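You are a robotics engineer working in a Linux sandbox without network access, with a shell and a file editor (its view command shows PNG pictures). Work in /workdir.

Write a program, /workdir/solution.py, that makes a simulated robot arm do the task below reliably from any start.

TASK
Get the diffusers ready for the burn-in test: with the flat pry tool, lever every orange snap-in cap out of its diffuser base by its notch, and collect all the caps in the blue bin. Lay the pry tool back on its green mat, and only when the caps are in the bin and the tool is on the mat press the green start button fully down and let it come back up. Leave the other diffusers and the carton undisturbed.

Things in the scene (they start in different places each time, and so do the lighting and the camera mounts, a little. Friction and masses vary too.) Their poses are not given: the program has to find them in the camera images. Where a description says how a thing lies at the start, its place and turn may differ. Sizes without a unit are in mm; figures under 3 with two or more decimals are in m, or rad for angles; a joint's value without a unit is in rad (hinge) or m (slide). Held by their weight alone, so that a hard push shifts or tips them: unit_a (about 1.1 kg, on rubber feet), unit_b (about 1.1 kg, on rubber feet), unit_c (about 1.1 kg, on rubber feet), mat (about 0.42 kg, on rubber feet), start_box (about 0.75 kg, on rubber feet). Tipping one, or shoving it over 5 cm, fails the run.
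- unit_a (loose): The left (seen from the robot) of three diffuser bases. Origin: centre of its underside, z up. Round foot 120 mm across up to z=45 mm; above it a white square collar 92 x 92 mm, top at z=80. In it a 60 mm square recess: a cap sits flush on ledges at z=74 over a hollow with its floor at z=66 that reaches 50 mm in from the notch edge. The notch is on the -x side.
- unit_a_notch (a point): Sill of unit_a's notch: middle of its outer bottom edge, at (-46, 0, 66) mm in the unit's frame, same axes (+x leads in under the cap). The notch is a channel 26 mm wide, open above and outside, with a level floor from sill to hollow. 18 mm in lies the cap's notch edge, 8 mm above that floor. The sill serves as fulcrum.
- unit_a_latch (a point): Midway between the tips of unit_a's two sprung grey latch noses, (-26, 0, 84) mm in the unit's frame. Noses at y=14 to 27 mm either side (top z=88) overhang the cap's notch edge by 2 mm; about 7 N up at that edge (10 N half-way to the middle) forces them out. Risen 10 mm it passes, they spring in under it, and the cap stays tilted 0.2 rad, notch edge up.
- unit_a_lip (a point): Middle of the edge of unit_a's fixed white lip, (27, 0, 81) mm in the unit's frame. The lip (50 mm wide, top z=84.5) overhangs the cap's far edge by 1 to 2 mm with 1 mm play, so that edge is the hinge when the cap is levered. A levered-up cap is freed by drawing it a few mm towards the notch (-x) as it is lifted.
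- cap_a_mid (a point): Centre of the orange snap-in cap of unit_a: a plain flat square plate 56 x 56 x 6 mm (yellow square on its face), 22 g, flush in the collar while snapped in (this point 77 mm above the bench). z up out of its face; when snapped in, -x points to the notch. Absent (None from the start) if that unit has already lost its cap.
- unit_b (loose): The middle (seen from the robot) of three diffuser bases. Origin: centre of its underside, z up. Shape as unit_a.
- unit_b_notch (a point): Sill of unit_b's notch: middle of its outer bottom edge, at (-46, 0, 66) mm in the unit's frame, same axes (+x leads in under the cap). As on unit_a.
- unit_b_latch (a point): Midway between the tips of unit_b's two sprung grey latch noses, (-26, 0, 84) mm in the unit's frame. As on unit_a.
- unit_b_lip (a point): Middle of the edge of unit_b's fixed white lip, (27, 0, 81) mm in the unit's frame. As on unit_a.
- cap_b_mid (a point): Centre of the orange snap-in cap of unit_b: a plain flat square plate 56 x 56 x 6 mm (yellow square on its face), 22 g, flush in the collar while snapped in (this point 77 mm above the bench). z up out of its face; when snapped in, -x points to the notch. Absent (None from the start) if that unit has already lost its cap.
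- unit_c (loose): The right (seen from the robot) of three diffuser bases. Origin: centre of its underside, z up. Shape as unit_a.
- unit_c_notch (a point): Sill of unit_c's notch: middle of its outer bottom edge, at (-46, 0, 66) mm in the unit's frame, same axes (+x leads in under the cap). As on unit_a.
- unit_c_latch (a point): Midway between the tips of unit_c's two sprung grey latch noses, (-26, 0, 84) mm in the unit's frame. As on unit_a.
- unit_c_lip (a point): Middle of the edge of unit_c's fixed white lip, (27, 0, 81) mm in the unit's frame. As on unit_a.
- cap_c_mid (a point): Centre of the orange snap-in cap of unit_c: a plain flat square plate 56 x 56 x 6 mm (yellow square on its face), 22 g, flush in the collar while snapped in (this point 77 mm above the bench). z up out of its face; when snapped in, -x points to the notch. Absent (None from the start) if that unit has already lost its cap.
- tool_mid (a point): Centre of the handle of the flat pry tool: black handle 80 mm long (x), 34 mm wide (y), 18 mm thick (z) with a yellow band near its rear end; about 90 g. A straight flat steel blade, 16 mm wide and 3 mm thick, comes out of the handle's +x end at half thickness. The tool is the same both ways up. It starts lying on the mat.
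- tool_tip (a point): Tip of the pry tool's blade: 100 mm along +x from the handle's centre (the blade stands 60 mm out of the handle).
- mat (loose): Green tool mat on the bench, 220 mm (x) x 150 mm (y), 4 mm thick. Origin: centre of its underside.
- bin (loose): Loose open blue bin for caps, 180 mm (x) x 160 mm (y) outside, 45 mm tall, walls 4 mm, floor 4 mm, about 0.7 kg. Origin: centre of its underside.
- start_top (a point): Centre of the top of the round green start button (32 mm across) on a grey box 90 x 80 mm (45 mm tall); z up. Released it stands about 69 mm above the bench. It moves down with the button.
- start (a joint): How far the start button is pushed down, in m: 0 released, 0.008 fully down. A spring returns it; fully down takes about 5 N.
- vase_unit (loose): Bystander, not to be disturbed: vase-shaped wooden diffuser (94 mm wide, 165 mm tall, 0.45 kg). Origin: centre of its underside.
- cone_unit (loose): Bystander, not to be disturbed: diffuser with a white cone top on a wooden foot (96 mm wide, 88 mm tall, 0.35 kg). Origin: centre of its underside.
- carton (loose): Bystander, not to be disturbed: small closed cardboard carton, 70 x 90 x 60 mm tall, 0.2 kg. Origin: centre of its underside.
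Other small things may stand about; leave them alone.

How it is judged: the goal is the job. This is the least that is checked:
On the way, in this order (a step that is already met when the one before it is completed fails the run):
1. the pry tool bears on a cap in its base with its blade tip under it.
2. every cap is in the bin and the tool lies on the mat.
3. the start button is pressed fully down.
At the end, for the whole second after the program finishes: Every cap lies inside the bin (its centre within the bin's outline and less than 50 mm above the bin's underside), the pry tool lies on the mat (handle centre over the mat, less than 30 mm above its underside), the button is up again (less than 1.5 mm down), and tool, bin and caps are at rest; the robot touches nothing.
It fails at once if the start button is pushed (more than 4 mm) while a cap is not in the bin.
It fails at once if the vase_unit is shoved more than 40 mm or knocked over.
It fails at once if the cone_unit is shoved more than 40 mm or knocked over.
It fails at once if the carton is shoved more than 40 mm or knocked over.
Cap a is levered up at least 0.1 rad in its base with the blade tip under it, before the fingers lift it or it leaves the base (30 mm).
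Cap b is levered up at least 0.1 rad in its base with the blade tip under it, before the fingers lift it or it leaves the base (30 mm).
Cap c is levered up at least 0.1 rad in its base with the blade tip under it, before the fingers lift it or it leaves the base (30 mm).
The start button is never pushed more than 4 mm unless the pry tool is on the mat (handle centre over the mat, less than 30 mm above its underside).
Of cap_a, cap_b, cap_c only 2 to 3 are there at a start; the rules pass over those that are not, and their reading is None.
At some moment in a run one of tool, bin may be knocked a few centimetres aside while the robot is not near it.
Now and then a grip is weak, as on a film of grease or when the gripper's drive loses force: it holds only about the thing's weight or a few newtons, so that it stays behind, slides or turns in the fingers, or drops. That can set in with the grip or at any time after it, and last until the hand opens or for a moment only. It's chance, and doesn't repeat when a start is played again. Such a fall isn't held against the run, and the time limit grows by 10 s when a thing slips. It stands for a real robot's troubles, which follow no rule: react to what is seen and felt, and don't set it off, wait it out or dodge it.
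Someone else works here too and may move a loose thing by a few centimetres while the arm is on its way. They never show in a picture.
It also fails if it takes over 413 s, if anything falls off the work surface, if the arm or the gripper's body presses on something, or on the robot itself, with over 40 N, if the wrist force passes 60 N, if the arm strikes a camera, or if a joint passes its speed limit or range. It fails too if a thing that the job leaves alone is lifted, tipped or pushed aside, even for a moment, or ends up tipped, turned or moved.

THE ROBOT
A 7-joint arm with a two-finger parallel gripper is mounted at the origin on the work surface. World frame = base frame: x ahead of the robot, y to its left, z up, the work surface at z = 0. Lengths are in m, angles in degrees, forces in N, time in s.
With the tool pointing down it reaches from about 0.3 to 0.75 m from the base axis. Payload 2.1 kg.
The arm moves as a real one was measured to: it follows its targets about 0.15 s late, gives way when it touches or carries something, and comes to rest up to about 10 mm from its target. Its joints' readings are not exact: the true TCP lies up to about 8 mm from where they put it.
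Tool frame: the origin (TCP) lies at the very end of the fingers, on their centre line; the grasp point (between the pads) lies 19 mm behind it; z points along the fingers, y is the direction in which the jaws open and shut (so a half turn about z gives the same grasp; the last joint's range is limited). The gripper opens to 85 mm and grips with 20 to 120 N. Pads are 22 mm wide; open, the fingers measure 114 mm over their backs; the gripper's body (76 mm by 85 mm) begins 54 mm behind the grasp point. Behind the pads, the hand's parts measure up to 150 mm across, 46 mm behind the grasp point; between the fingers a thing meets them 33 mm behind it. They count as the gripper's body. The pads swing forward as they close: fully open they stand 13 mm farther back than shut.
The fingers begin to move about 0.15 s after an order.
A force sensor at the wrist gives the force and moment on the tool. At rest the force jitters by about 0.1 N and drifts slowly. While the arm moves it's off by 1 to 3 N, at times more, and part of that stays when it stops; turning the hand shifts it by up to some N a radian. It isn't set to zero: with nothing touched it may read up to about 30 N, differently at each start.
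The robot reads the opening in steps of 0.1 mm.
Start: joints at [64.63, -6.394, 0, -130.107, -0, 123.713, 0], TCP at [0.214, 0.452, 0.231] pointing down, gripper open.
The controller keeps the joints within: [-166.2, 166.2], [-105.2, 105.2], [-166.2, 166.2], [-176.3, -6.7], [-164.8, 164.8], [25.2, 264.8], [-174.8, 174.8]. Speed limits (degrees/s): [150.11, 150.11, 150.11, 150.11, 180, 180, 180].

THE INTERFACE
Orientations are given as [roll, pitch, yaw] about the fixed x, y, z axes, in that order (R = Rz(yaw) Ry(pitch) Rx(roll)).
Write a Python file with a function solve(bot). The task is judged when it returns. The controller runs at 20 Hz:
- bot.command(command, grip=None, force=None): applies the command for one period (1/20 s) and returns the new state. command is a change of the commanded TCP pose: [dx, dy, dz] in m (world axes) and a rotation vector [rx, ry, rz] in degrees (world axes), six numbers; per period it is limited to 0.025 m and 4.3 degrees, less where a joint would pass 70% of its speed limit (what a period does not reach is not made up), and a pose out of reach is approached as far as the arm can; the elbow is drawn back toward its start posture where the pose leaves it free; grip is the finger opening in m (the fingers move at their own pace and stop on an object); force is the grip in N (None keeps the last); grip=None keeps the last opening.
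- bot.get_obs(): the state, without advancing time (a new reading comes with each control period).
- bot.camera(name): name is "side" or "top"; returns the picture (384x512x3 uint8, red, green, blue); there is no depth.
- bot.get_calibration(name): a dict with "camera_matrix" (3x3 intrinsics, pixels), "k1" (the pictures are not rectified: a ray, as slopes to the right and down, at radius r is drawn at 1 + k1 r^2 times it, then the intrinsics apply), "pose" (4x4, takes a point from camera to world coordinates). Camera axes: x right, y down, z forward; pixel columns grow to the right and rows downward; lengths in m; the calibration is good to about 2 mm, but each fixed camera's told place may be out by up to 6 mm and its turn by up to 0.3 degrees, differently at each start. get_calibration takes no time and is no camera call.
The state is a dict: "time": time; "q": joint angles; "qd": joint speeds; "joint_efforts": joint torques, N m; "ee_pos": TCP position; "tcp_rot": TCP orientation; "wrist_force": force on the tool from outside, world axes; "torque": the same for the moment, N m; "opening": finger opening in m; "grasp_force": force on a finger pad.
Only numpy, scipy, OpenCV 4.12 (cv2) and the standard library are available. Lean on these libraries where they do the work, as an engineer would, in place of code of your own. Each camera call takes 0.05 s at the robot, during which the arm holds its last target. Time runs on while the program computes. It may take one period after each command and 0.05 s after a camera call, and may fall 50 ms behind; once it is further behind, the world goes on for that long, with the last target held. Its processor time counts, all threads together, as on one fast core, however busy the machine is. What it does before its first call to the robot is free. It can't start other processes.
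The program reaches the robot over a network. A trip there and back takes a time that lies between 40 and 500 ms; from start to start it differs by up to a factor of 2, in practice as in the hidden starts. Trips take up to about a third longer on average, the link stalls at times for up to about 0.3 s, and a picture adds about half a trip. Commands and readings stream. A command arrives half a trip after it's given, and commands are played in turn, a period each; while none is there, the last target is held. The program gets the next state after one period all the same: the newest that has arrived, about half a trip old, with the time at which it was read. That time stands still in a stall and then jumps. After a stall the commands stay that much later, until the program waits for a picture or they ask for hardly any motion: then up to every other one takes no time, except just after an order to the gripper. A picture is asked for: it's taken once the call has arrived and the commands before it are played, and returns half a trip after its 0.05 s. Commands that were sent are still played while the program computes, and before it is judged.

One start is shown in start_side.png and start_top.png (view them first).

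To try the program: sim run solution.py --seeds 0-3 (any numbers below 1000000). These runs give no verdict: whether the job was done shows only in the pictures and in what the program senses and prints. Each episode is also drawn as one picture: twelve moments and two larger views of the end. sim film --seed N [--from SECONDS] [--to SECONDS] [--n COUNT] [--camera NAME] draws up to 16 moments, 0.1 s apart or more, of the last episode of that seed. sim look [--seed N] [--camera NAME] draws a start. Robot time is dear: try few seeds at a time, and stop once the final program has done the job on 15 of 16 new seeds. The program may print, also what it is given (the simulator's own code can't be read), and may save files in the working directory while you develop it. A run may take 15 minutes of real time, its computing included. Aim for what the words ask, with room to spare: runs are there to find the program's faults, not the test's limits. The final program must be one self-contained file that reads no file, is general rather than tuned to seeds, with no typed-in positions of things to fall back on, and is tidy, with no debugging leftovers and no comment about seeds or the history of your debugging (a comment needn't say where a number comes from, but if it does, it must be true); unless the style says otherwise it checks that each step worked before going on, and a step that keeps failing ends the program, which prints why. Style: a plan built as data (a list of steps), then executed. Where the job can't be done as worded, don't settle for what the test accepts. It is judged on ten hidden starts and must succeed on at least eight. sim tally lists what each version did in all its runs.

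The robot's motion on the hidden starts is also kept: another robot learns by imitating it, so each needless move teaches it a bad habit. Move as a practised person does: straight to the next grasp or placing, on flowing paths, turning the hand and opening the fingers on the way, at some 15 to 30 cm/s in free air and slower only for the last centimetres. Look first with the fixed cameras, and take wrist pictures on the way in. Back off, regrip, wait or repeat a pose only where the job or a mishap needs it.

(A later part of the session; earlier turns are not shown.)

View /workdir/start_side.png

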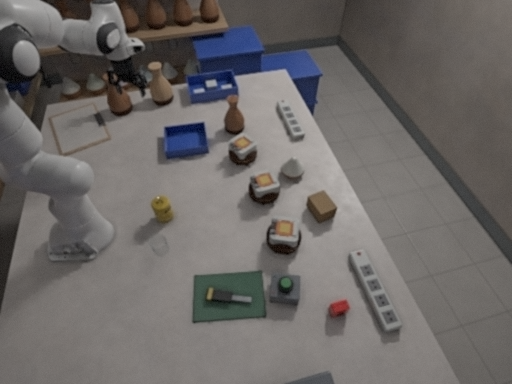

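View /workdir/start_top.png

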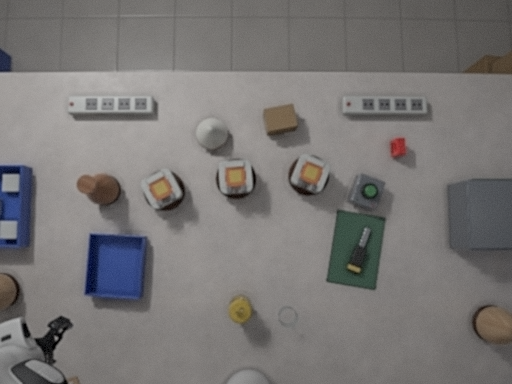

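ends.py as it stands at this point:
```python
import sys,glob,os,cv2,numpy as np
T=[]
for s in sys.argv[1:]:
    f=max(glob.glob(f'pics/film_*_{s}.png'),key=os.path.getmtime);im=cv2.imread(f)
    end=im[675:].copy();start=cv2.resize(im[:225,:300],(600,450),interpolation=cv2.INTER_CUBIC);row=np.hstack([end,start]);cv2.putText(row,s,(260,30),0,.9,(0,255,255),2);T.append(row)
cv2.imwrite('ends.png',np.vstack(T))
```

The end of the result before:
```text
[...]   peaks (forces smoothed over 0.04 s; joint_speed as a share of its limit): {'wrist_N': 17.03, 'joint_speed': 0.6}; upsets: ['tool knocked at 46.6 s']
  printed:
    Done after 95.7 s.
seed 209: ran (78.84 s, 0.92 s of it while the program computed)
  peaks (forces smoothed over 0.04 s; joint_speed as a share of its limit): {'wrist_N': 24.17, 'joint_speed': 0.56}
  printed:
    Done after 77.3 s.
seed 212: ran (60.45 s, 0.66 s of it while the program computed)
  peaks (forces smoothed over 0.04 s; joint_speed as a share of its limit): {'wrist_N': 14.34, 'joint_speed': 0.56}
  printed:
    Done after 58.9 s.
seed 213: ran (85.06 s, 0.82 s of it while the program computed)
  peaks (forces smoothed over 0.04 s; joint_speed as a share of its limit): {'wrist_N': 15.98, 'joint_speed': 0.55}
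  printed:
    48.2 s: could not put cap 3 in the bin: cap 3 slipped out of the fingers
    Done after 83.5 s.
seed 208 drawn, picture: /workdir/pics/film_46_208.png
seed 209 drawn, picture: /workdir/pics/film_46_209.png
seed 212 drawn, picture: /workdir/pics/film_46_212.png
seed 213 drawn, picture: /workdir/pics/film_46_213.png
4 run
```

```bash
cd /workdir && cp cand.py solution.py && md5sum cand.py solution.py && python3 -m pyflakes solution.py; timeout 60 python3 ends.py 208 209 212 213; ls -la ends.png
```

View /workdir/ends.png

```text
7d0fcf312e3d2014838430af81e6bf57  cand.py
7d0fcf312e3d2014838430af81e6bf57  solution.py
-rw-r--r-- 1 agent agent 4577032 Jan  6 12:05 ends.png
```

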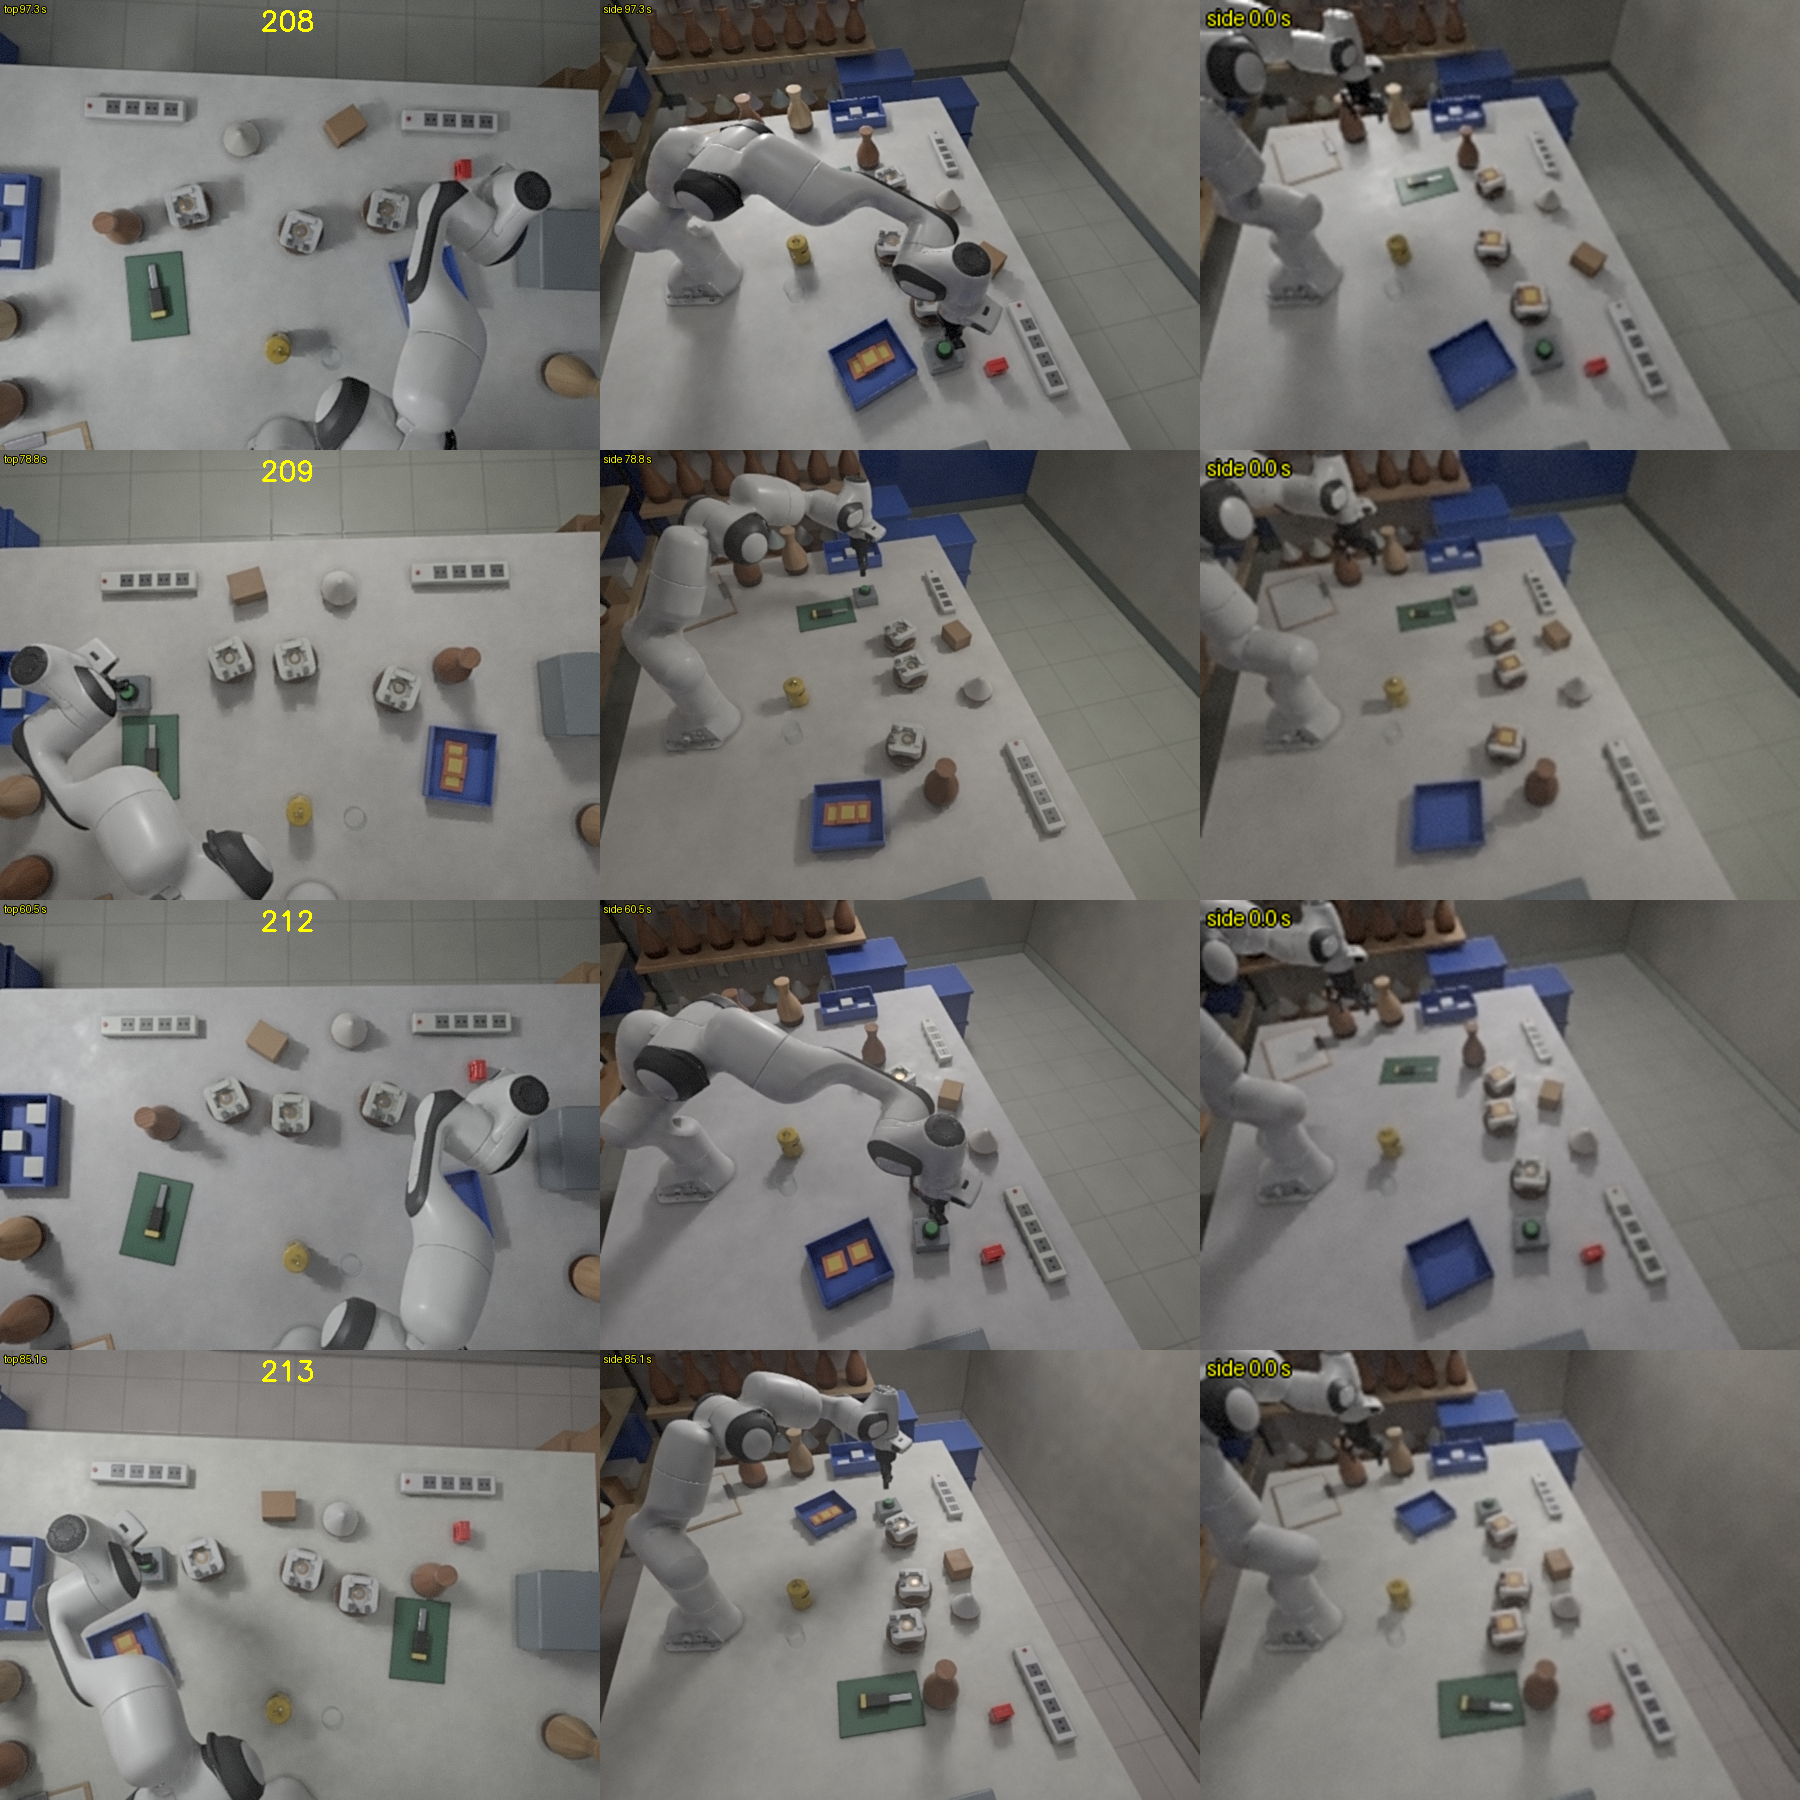

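```bash
cd /workdir && timeout 300 sim run solution.py --seeds 214-217 2>&1 | cut -c1-200 | tail -70; timeout 20 python3 ends.py 214 215 216 217
```

View /workdir/ends.png

```text
seed 214: ran (65.51 s, 0.77 s of it while the program computed)
  peaks (forces smoothed over 0.04 s; joint_speed as a share of its limit): {'wrist_N': 14.44, 'joint_speed': 0.5}; upsets: ['bin knocked at 21.1 s', 'bin was moved 24 mm at 23.5 s']
  printed:
    Done after 63.9 s.
seed 215: ran (92.2 s, 0.82 s of it while the program computed)
  peaks (forces smoothed over 0.04 s; joint_speed as a share of its limit): {'wrist_N': 15.06, 'joint_speed': 0.56}; upsets: ['bin was moved 25 mm at 28.5 s', 'tool knocked at 53.6 s']
  printed:
    Done after 90.6 s.
seed 216: ran (62.4 s, 0.62 s of it while the program computed)
  peaks (forces smoothed over 0.04 s; joint_speed as a share of its limit): {'wrist_N': 22.57, 'joint_speed': 0.52}; upsets: ['bin knocked at 17.6 s']
  printed:
    Done after 60.7 s.
seed 217: ran (77.62 s, 0.96 s of it while the program computed)
  peaks (forces smoothed over 0.04 s; joint_speed as a share of its limit): {'wrist_N': 21.39, 'joint_speed': 0.44}; upsets: ['tool knocked at 48.1 s']
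  printed:
    10.7 s: could not lever cap 1: the pry tool is not held well
    Done after 76.0 s.
seed 214 drawn, picture: /workdir/pics/film_50_214.png
seed 215 drawn, picture: /workdir/pics/film_50_215.png
seed 216 drawn, picture: /workdir/pics/film_50_216.png
seed 217 drawn, picture: /workdir/pics/film_50_217.png
4 run
```

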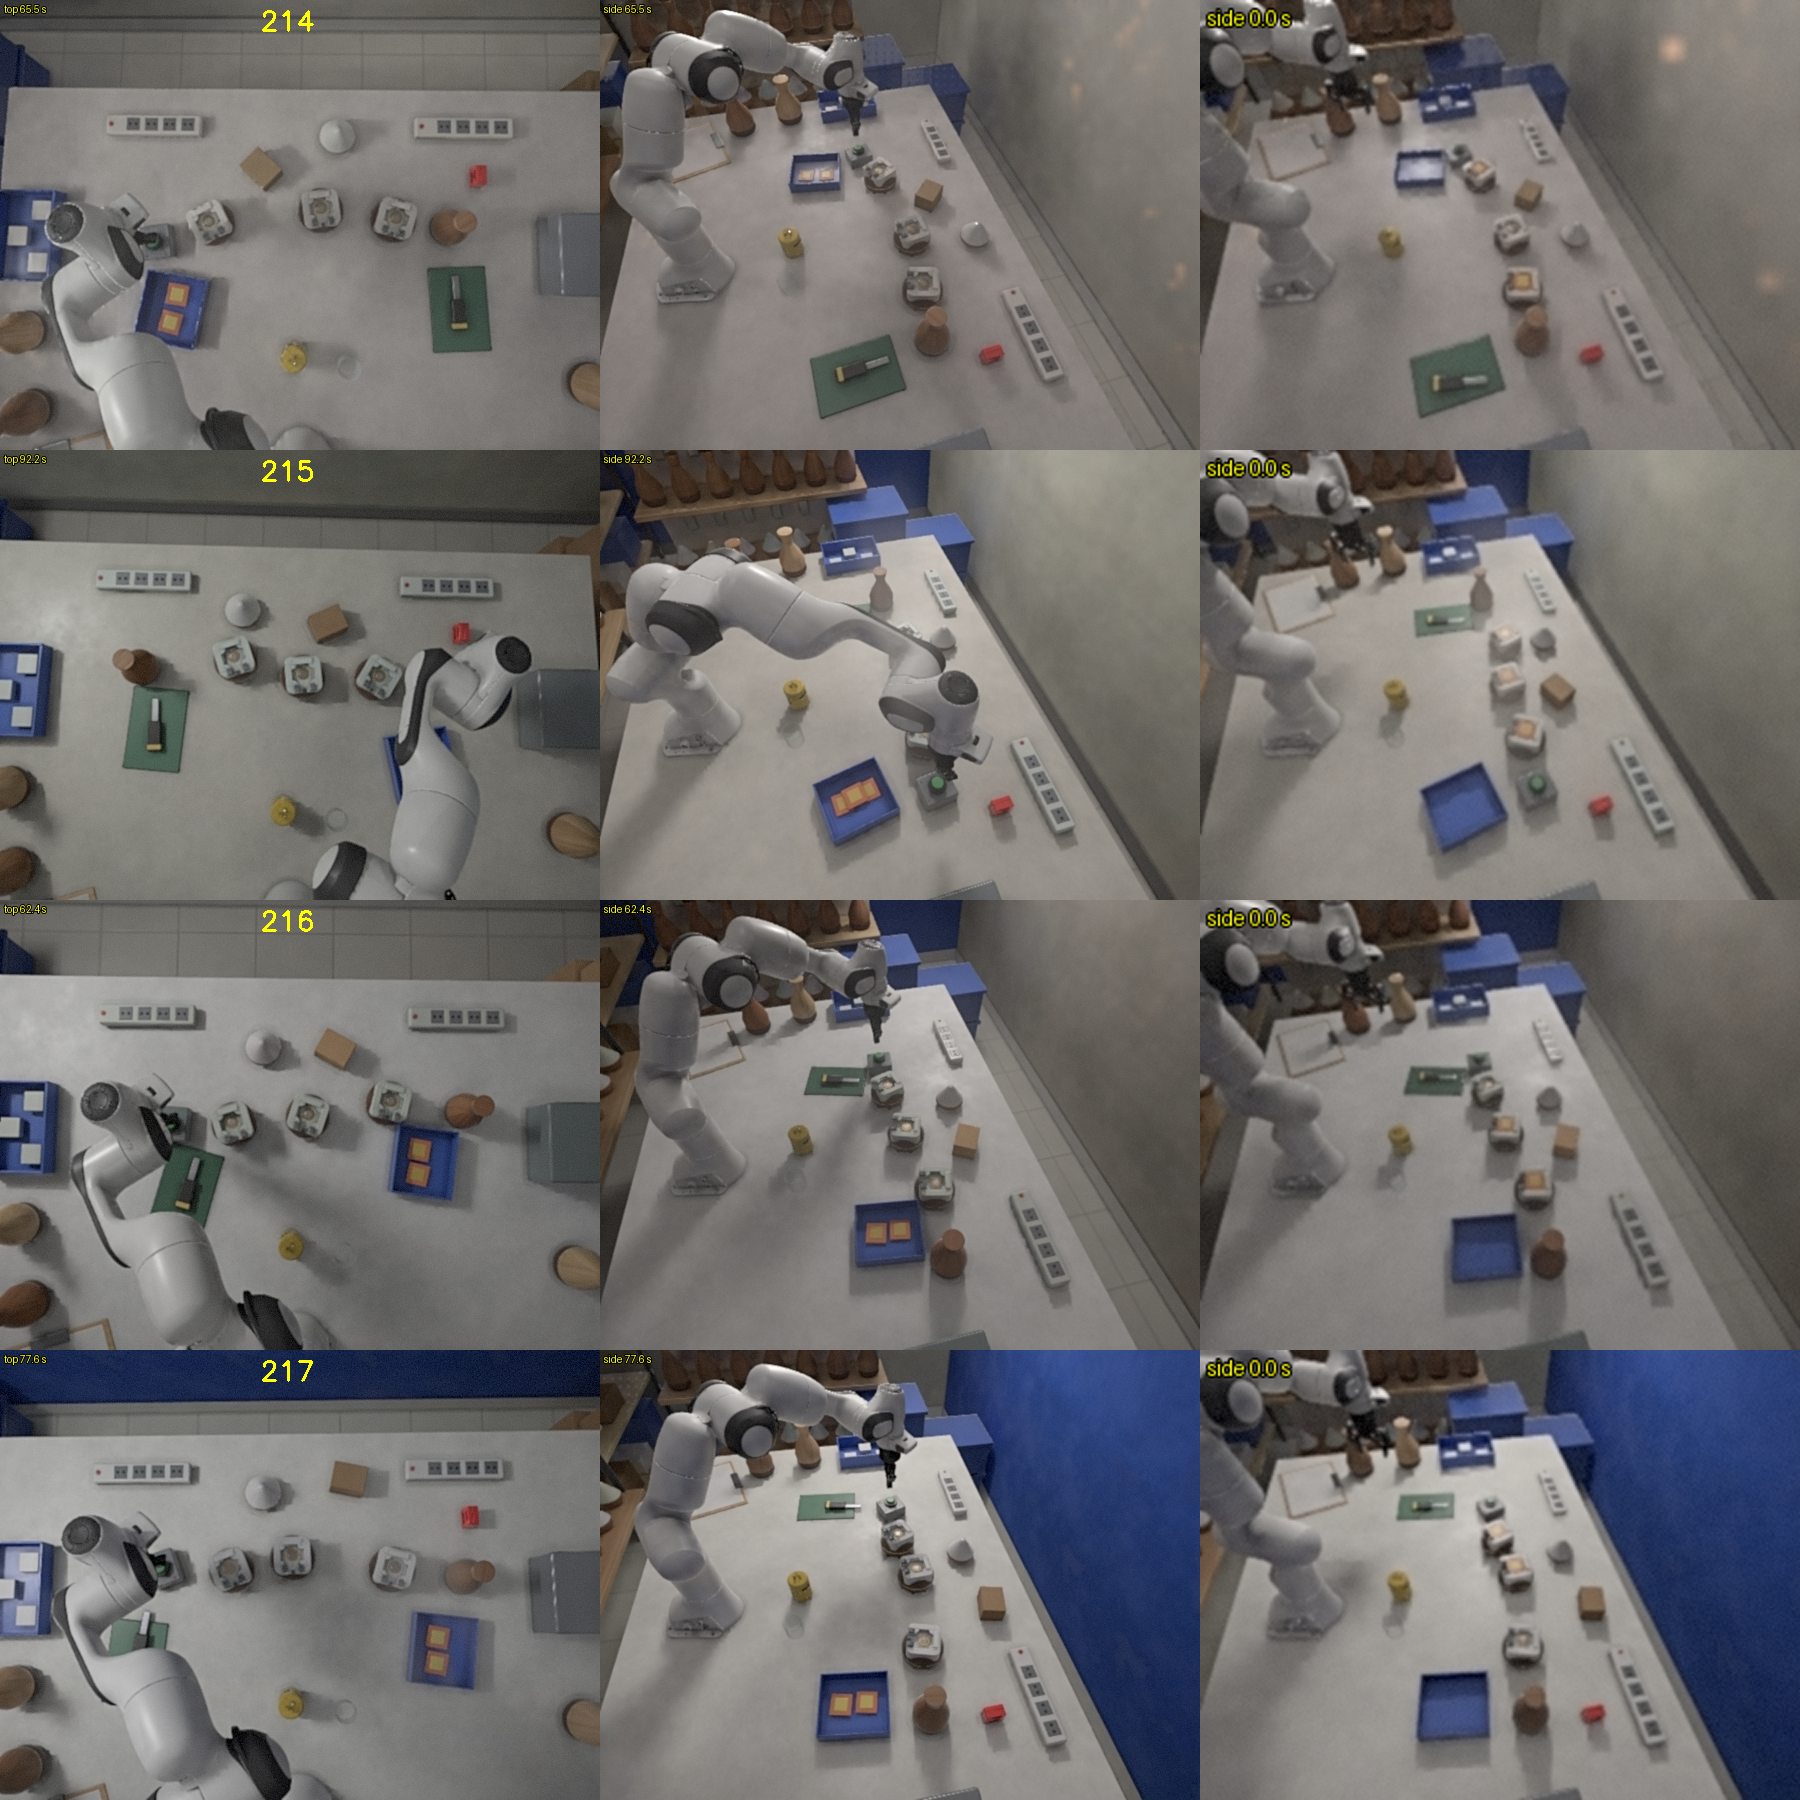

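```bash
cd /workdir && timeout 270 sim run solution.py --seeds 218-221 2>&1 | cut -c1-220 | tail -60; timeout 15 python3 ends.py 218 219 220 221; timeout 15 sim tally | tail -8 | cut -c1-400; md5sum solution.py; grep -n -i -E "seed|debug|imwrite|open\(" solution.py
```

View /workdir/ends.png

```text
seed 218: ran (57.43 s, 0.7 s of it while the program computed)
  peaks (forces smoothed over 0.04 s; joint_speed as a share of its limit): {'wrist_N': 15.41, 'joint_speed': 0.62}; upsets: ['bin knocked at 13.7 s']
  printed:
    Done after 55.9 s.
seed 219: ran (87.53 s, 0.94 s of it while the program computed)
  peaks (forces smoothed over 0.04 s; joint_speed as a share of its limit): {'wrist_N': 19.62, 'joint_speed': 0.62}; upsets: ['bin knocked at 14.7 s', 'bin was moved 19 mm at 35.1 s']
  printed:
    7.9 s: could not lever cap 1: the pry tool slipped out of the fingers
    Done after 85.9 s.
seed 220: ran (86.91 s, 0.88 s of it while the program computed)
  peaks (forces smoothed over 0.04 s; joint_speed as a share of its limit): {'wrist_N': 16.42, 'joint_speed': 0.67}; upsets: ['bin knocked at 8.0 s']
  printed:
    46.8 s: could not put cap 1 in the bin: cap 1 slipped out of the fingers
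    Done after 85.4 s.
seed 221: ran (84.54 s, 0.88 s of it while the program computed)
  peaks (forces smoothed over 0.04 s; joint_speed as a share of its limit): {'wrist_N': 24.89, 'joint_speed': 0.66}; upsets: ['bin was moved 17 mm at 50.4 s']
  printed:
    Done after 83.0 s.
seed 218 drawn, picture: /workdir/pics/film_54_218.png
seed 219 drawn, picture: /workdir/pics/film_54_219.png
seed 220 drawn, picture: /workdir/pics/film_54_220.png
seed 221 drawn, picture: /workdir/pics/film_54_221.png
4 run
version 19, exp.py: 1 runs, on seeds 203; peak wrist force 10 N, highest fall 2 mm, largest shift of a thing to be left alone 0 mm
version 20, exp.py: 1 runs, on seeds 203; peak wrist force 21 N, highest fall 5 mm, largest shift of a thing to be left alone 0 mm
version 21, solution.py: 4 runs, on seeds 204-207; peak wrist force 23 N, highest fall 67 mm, largest shift of a thing to be left alone 0 mm
version 22, exp.py: 1 runs, on seeds 205; peak wrist force 11 N, highest fall 0 mm, largest shift of a thing to be left alone 0 mm
version 23, exp.py: 1 runs, on seeds 205; peak wrist force 11 N, highest fall 0 mm, largest shift of a thing to be left alone 0 mm
version 24, solution.py: 4 runs, on seeds 208-211; peak wrist force 24 N, highest fall 4 mm, largest shift of a thing to be left alone 0 mm
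version 25, exp.py: 2 runs, on seeds 208-209; peak wrist force 14 N, highest fall 1 mm, largest shift of a thing to be left alone 0 mm
version 26, solution.py as it stands: 12 runs, on seeds 208-209,212-221; peak wrist force 25 N, highest fall 5 mm, largest shift of a thing to be left alone 0 mm
7d0fcf312e3d2014838430af81e6bf57  solution.py
```

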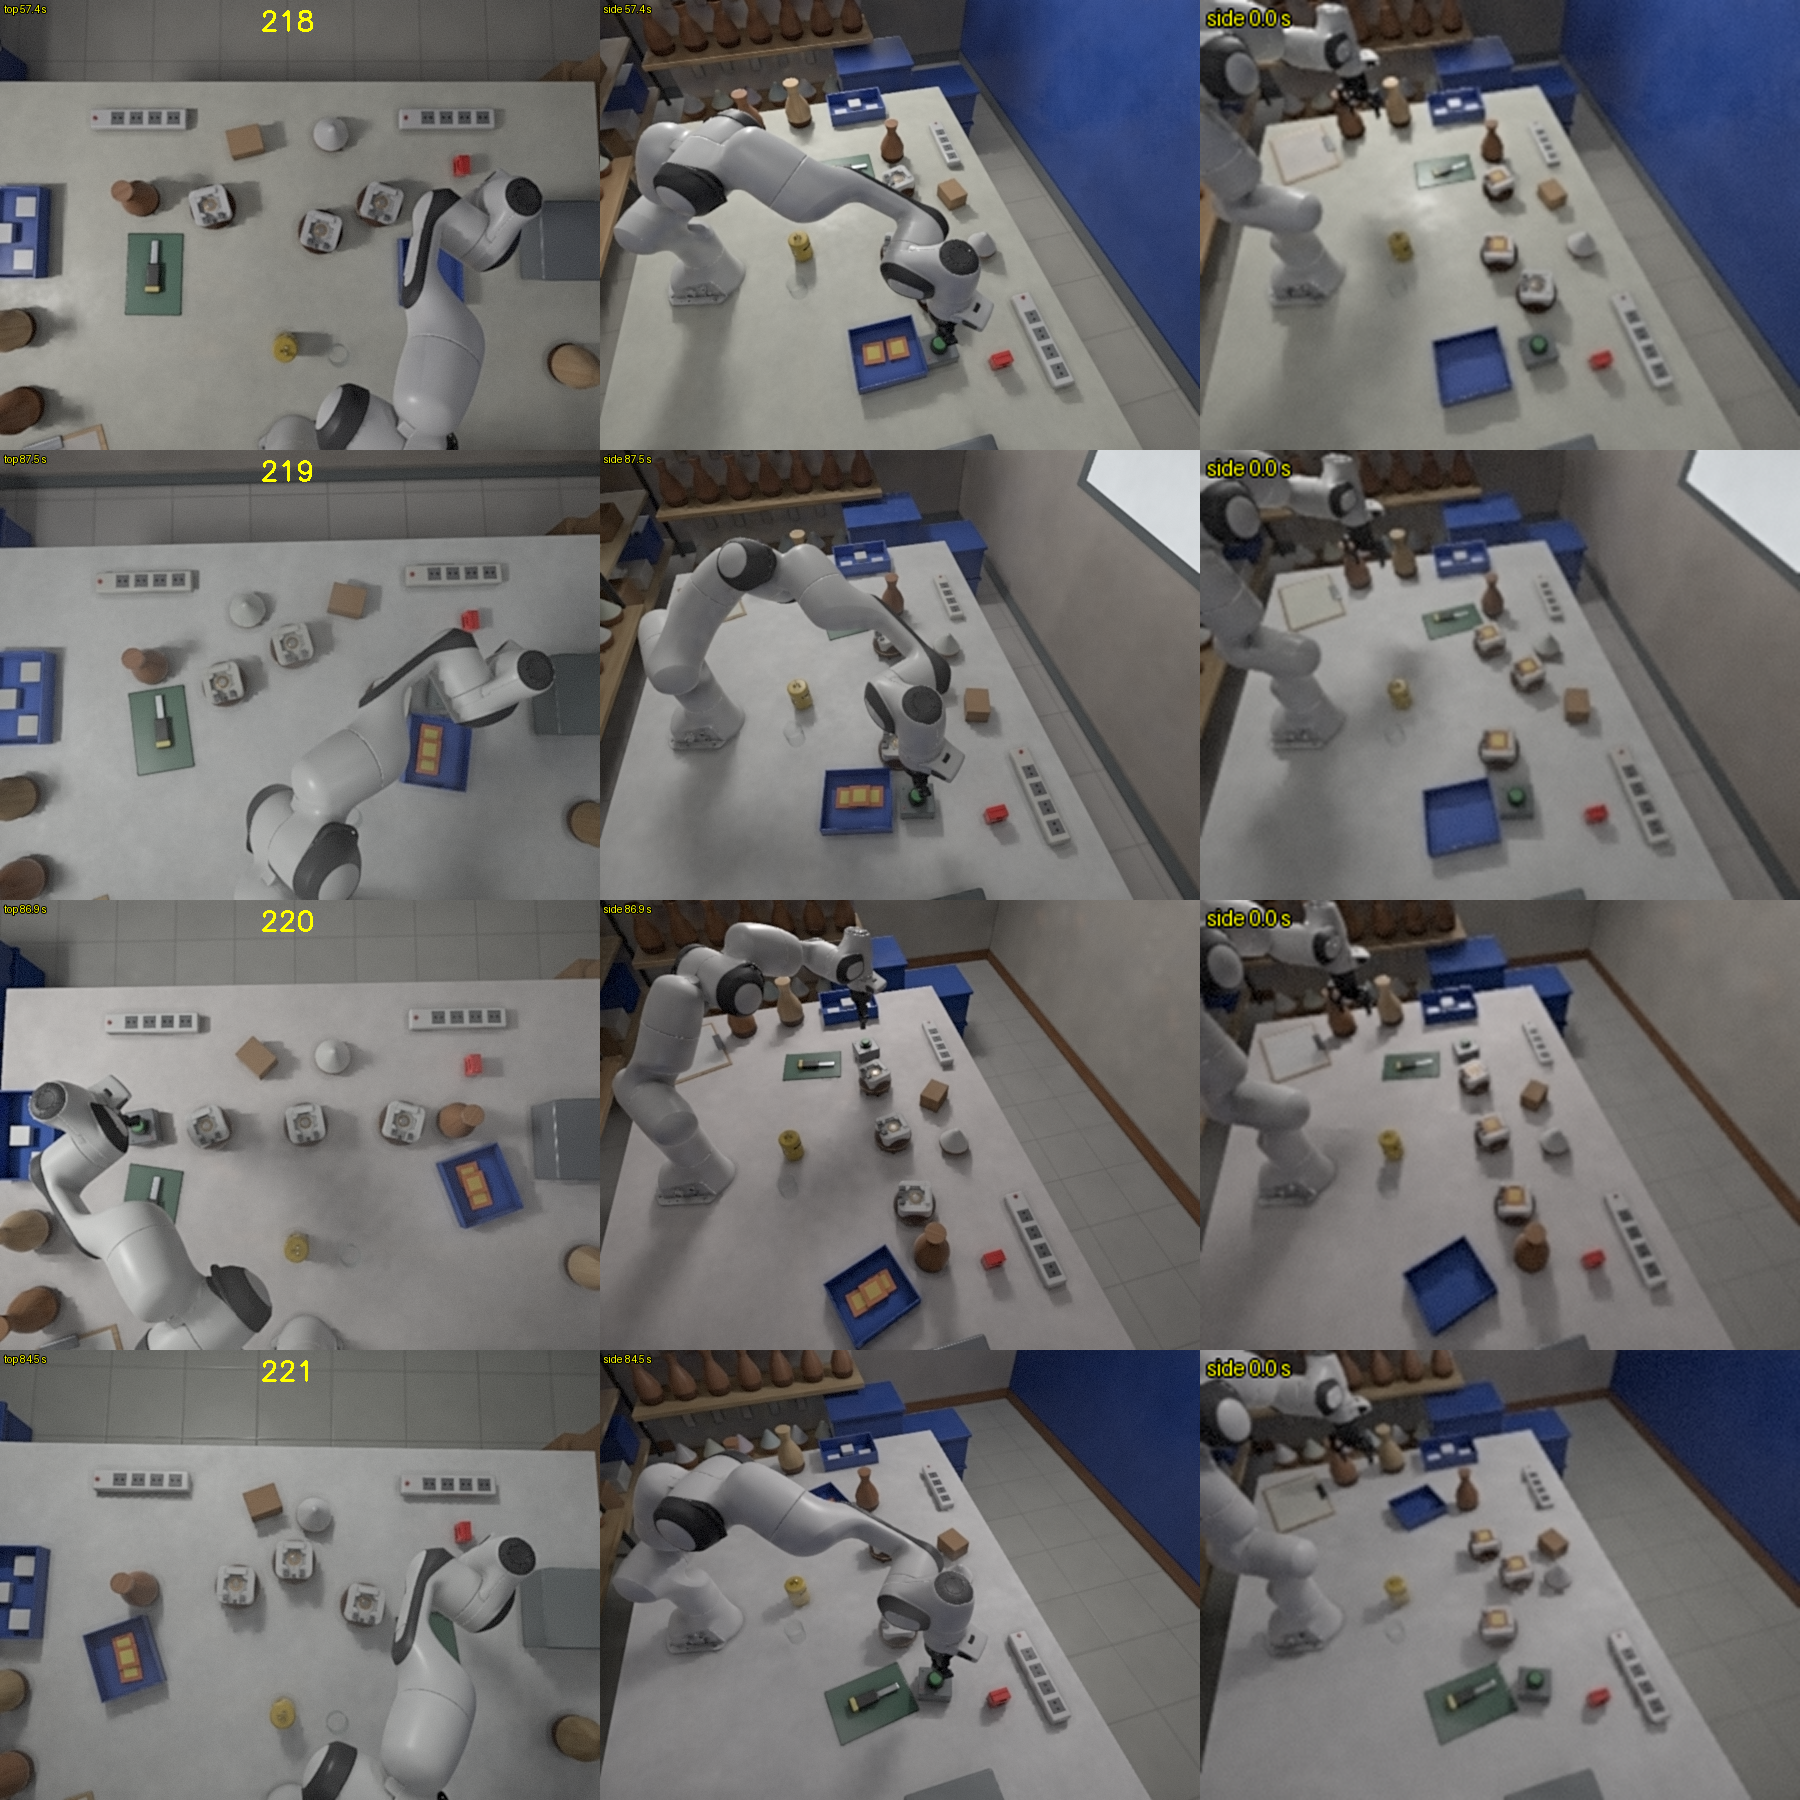

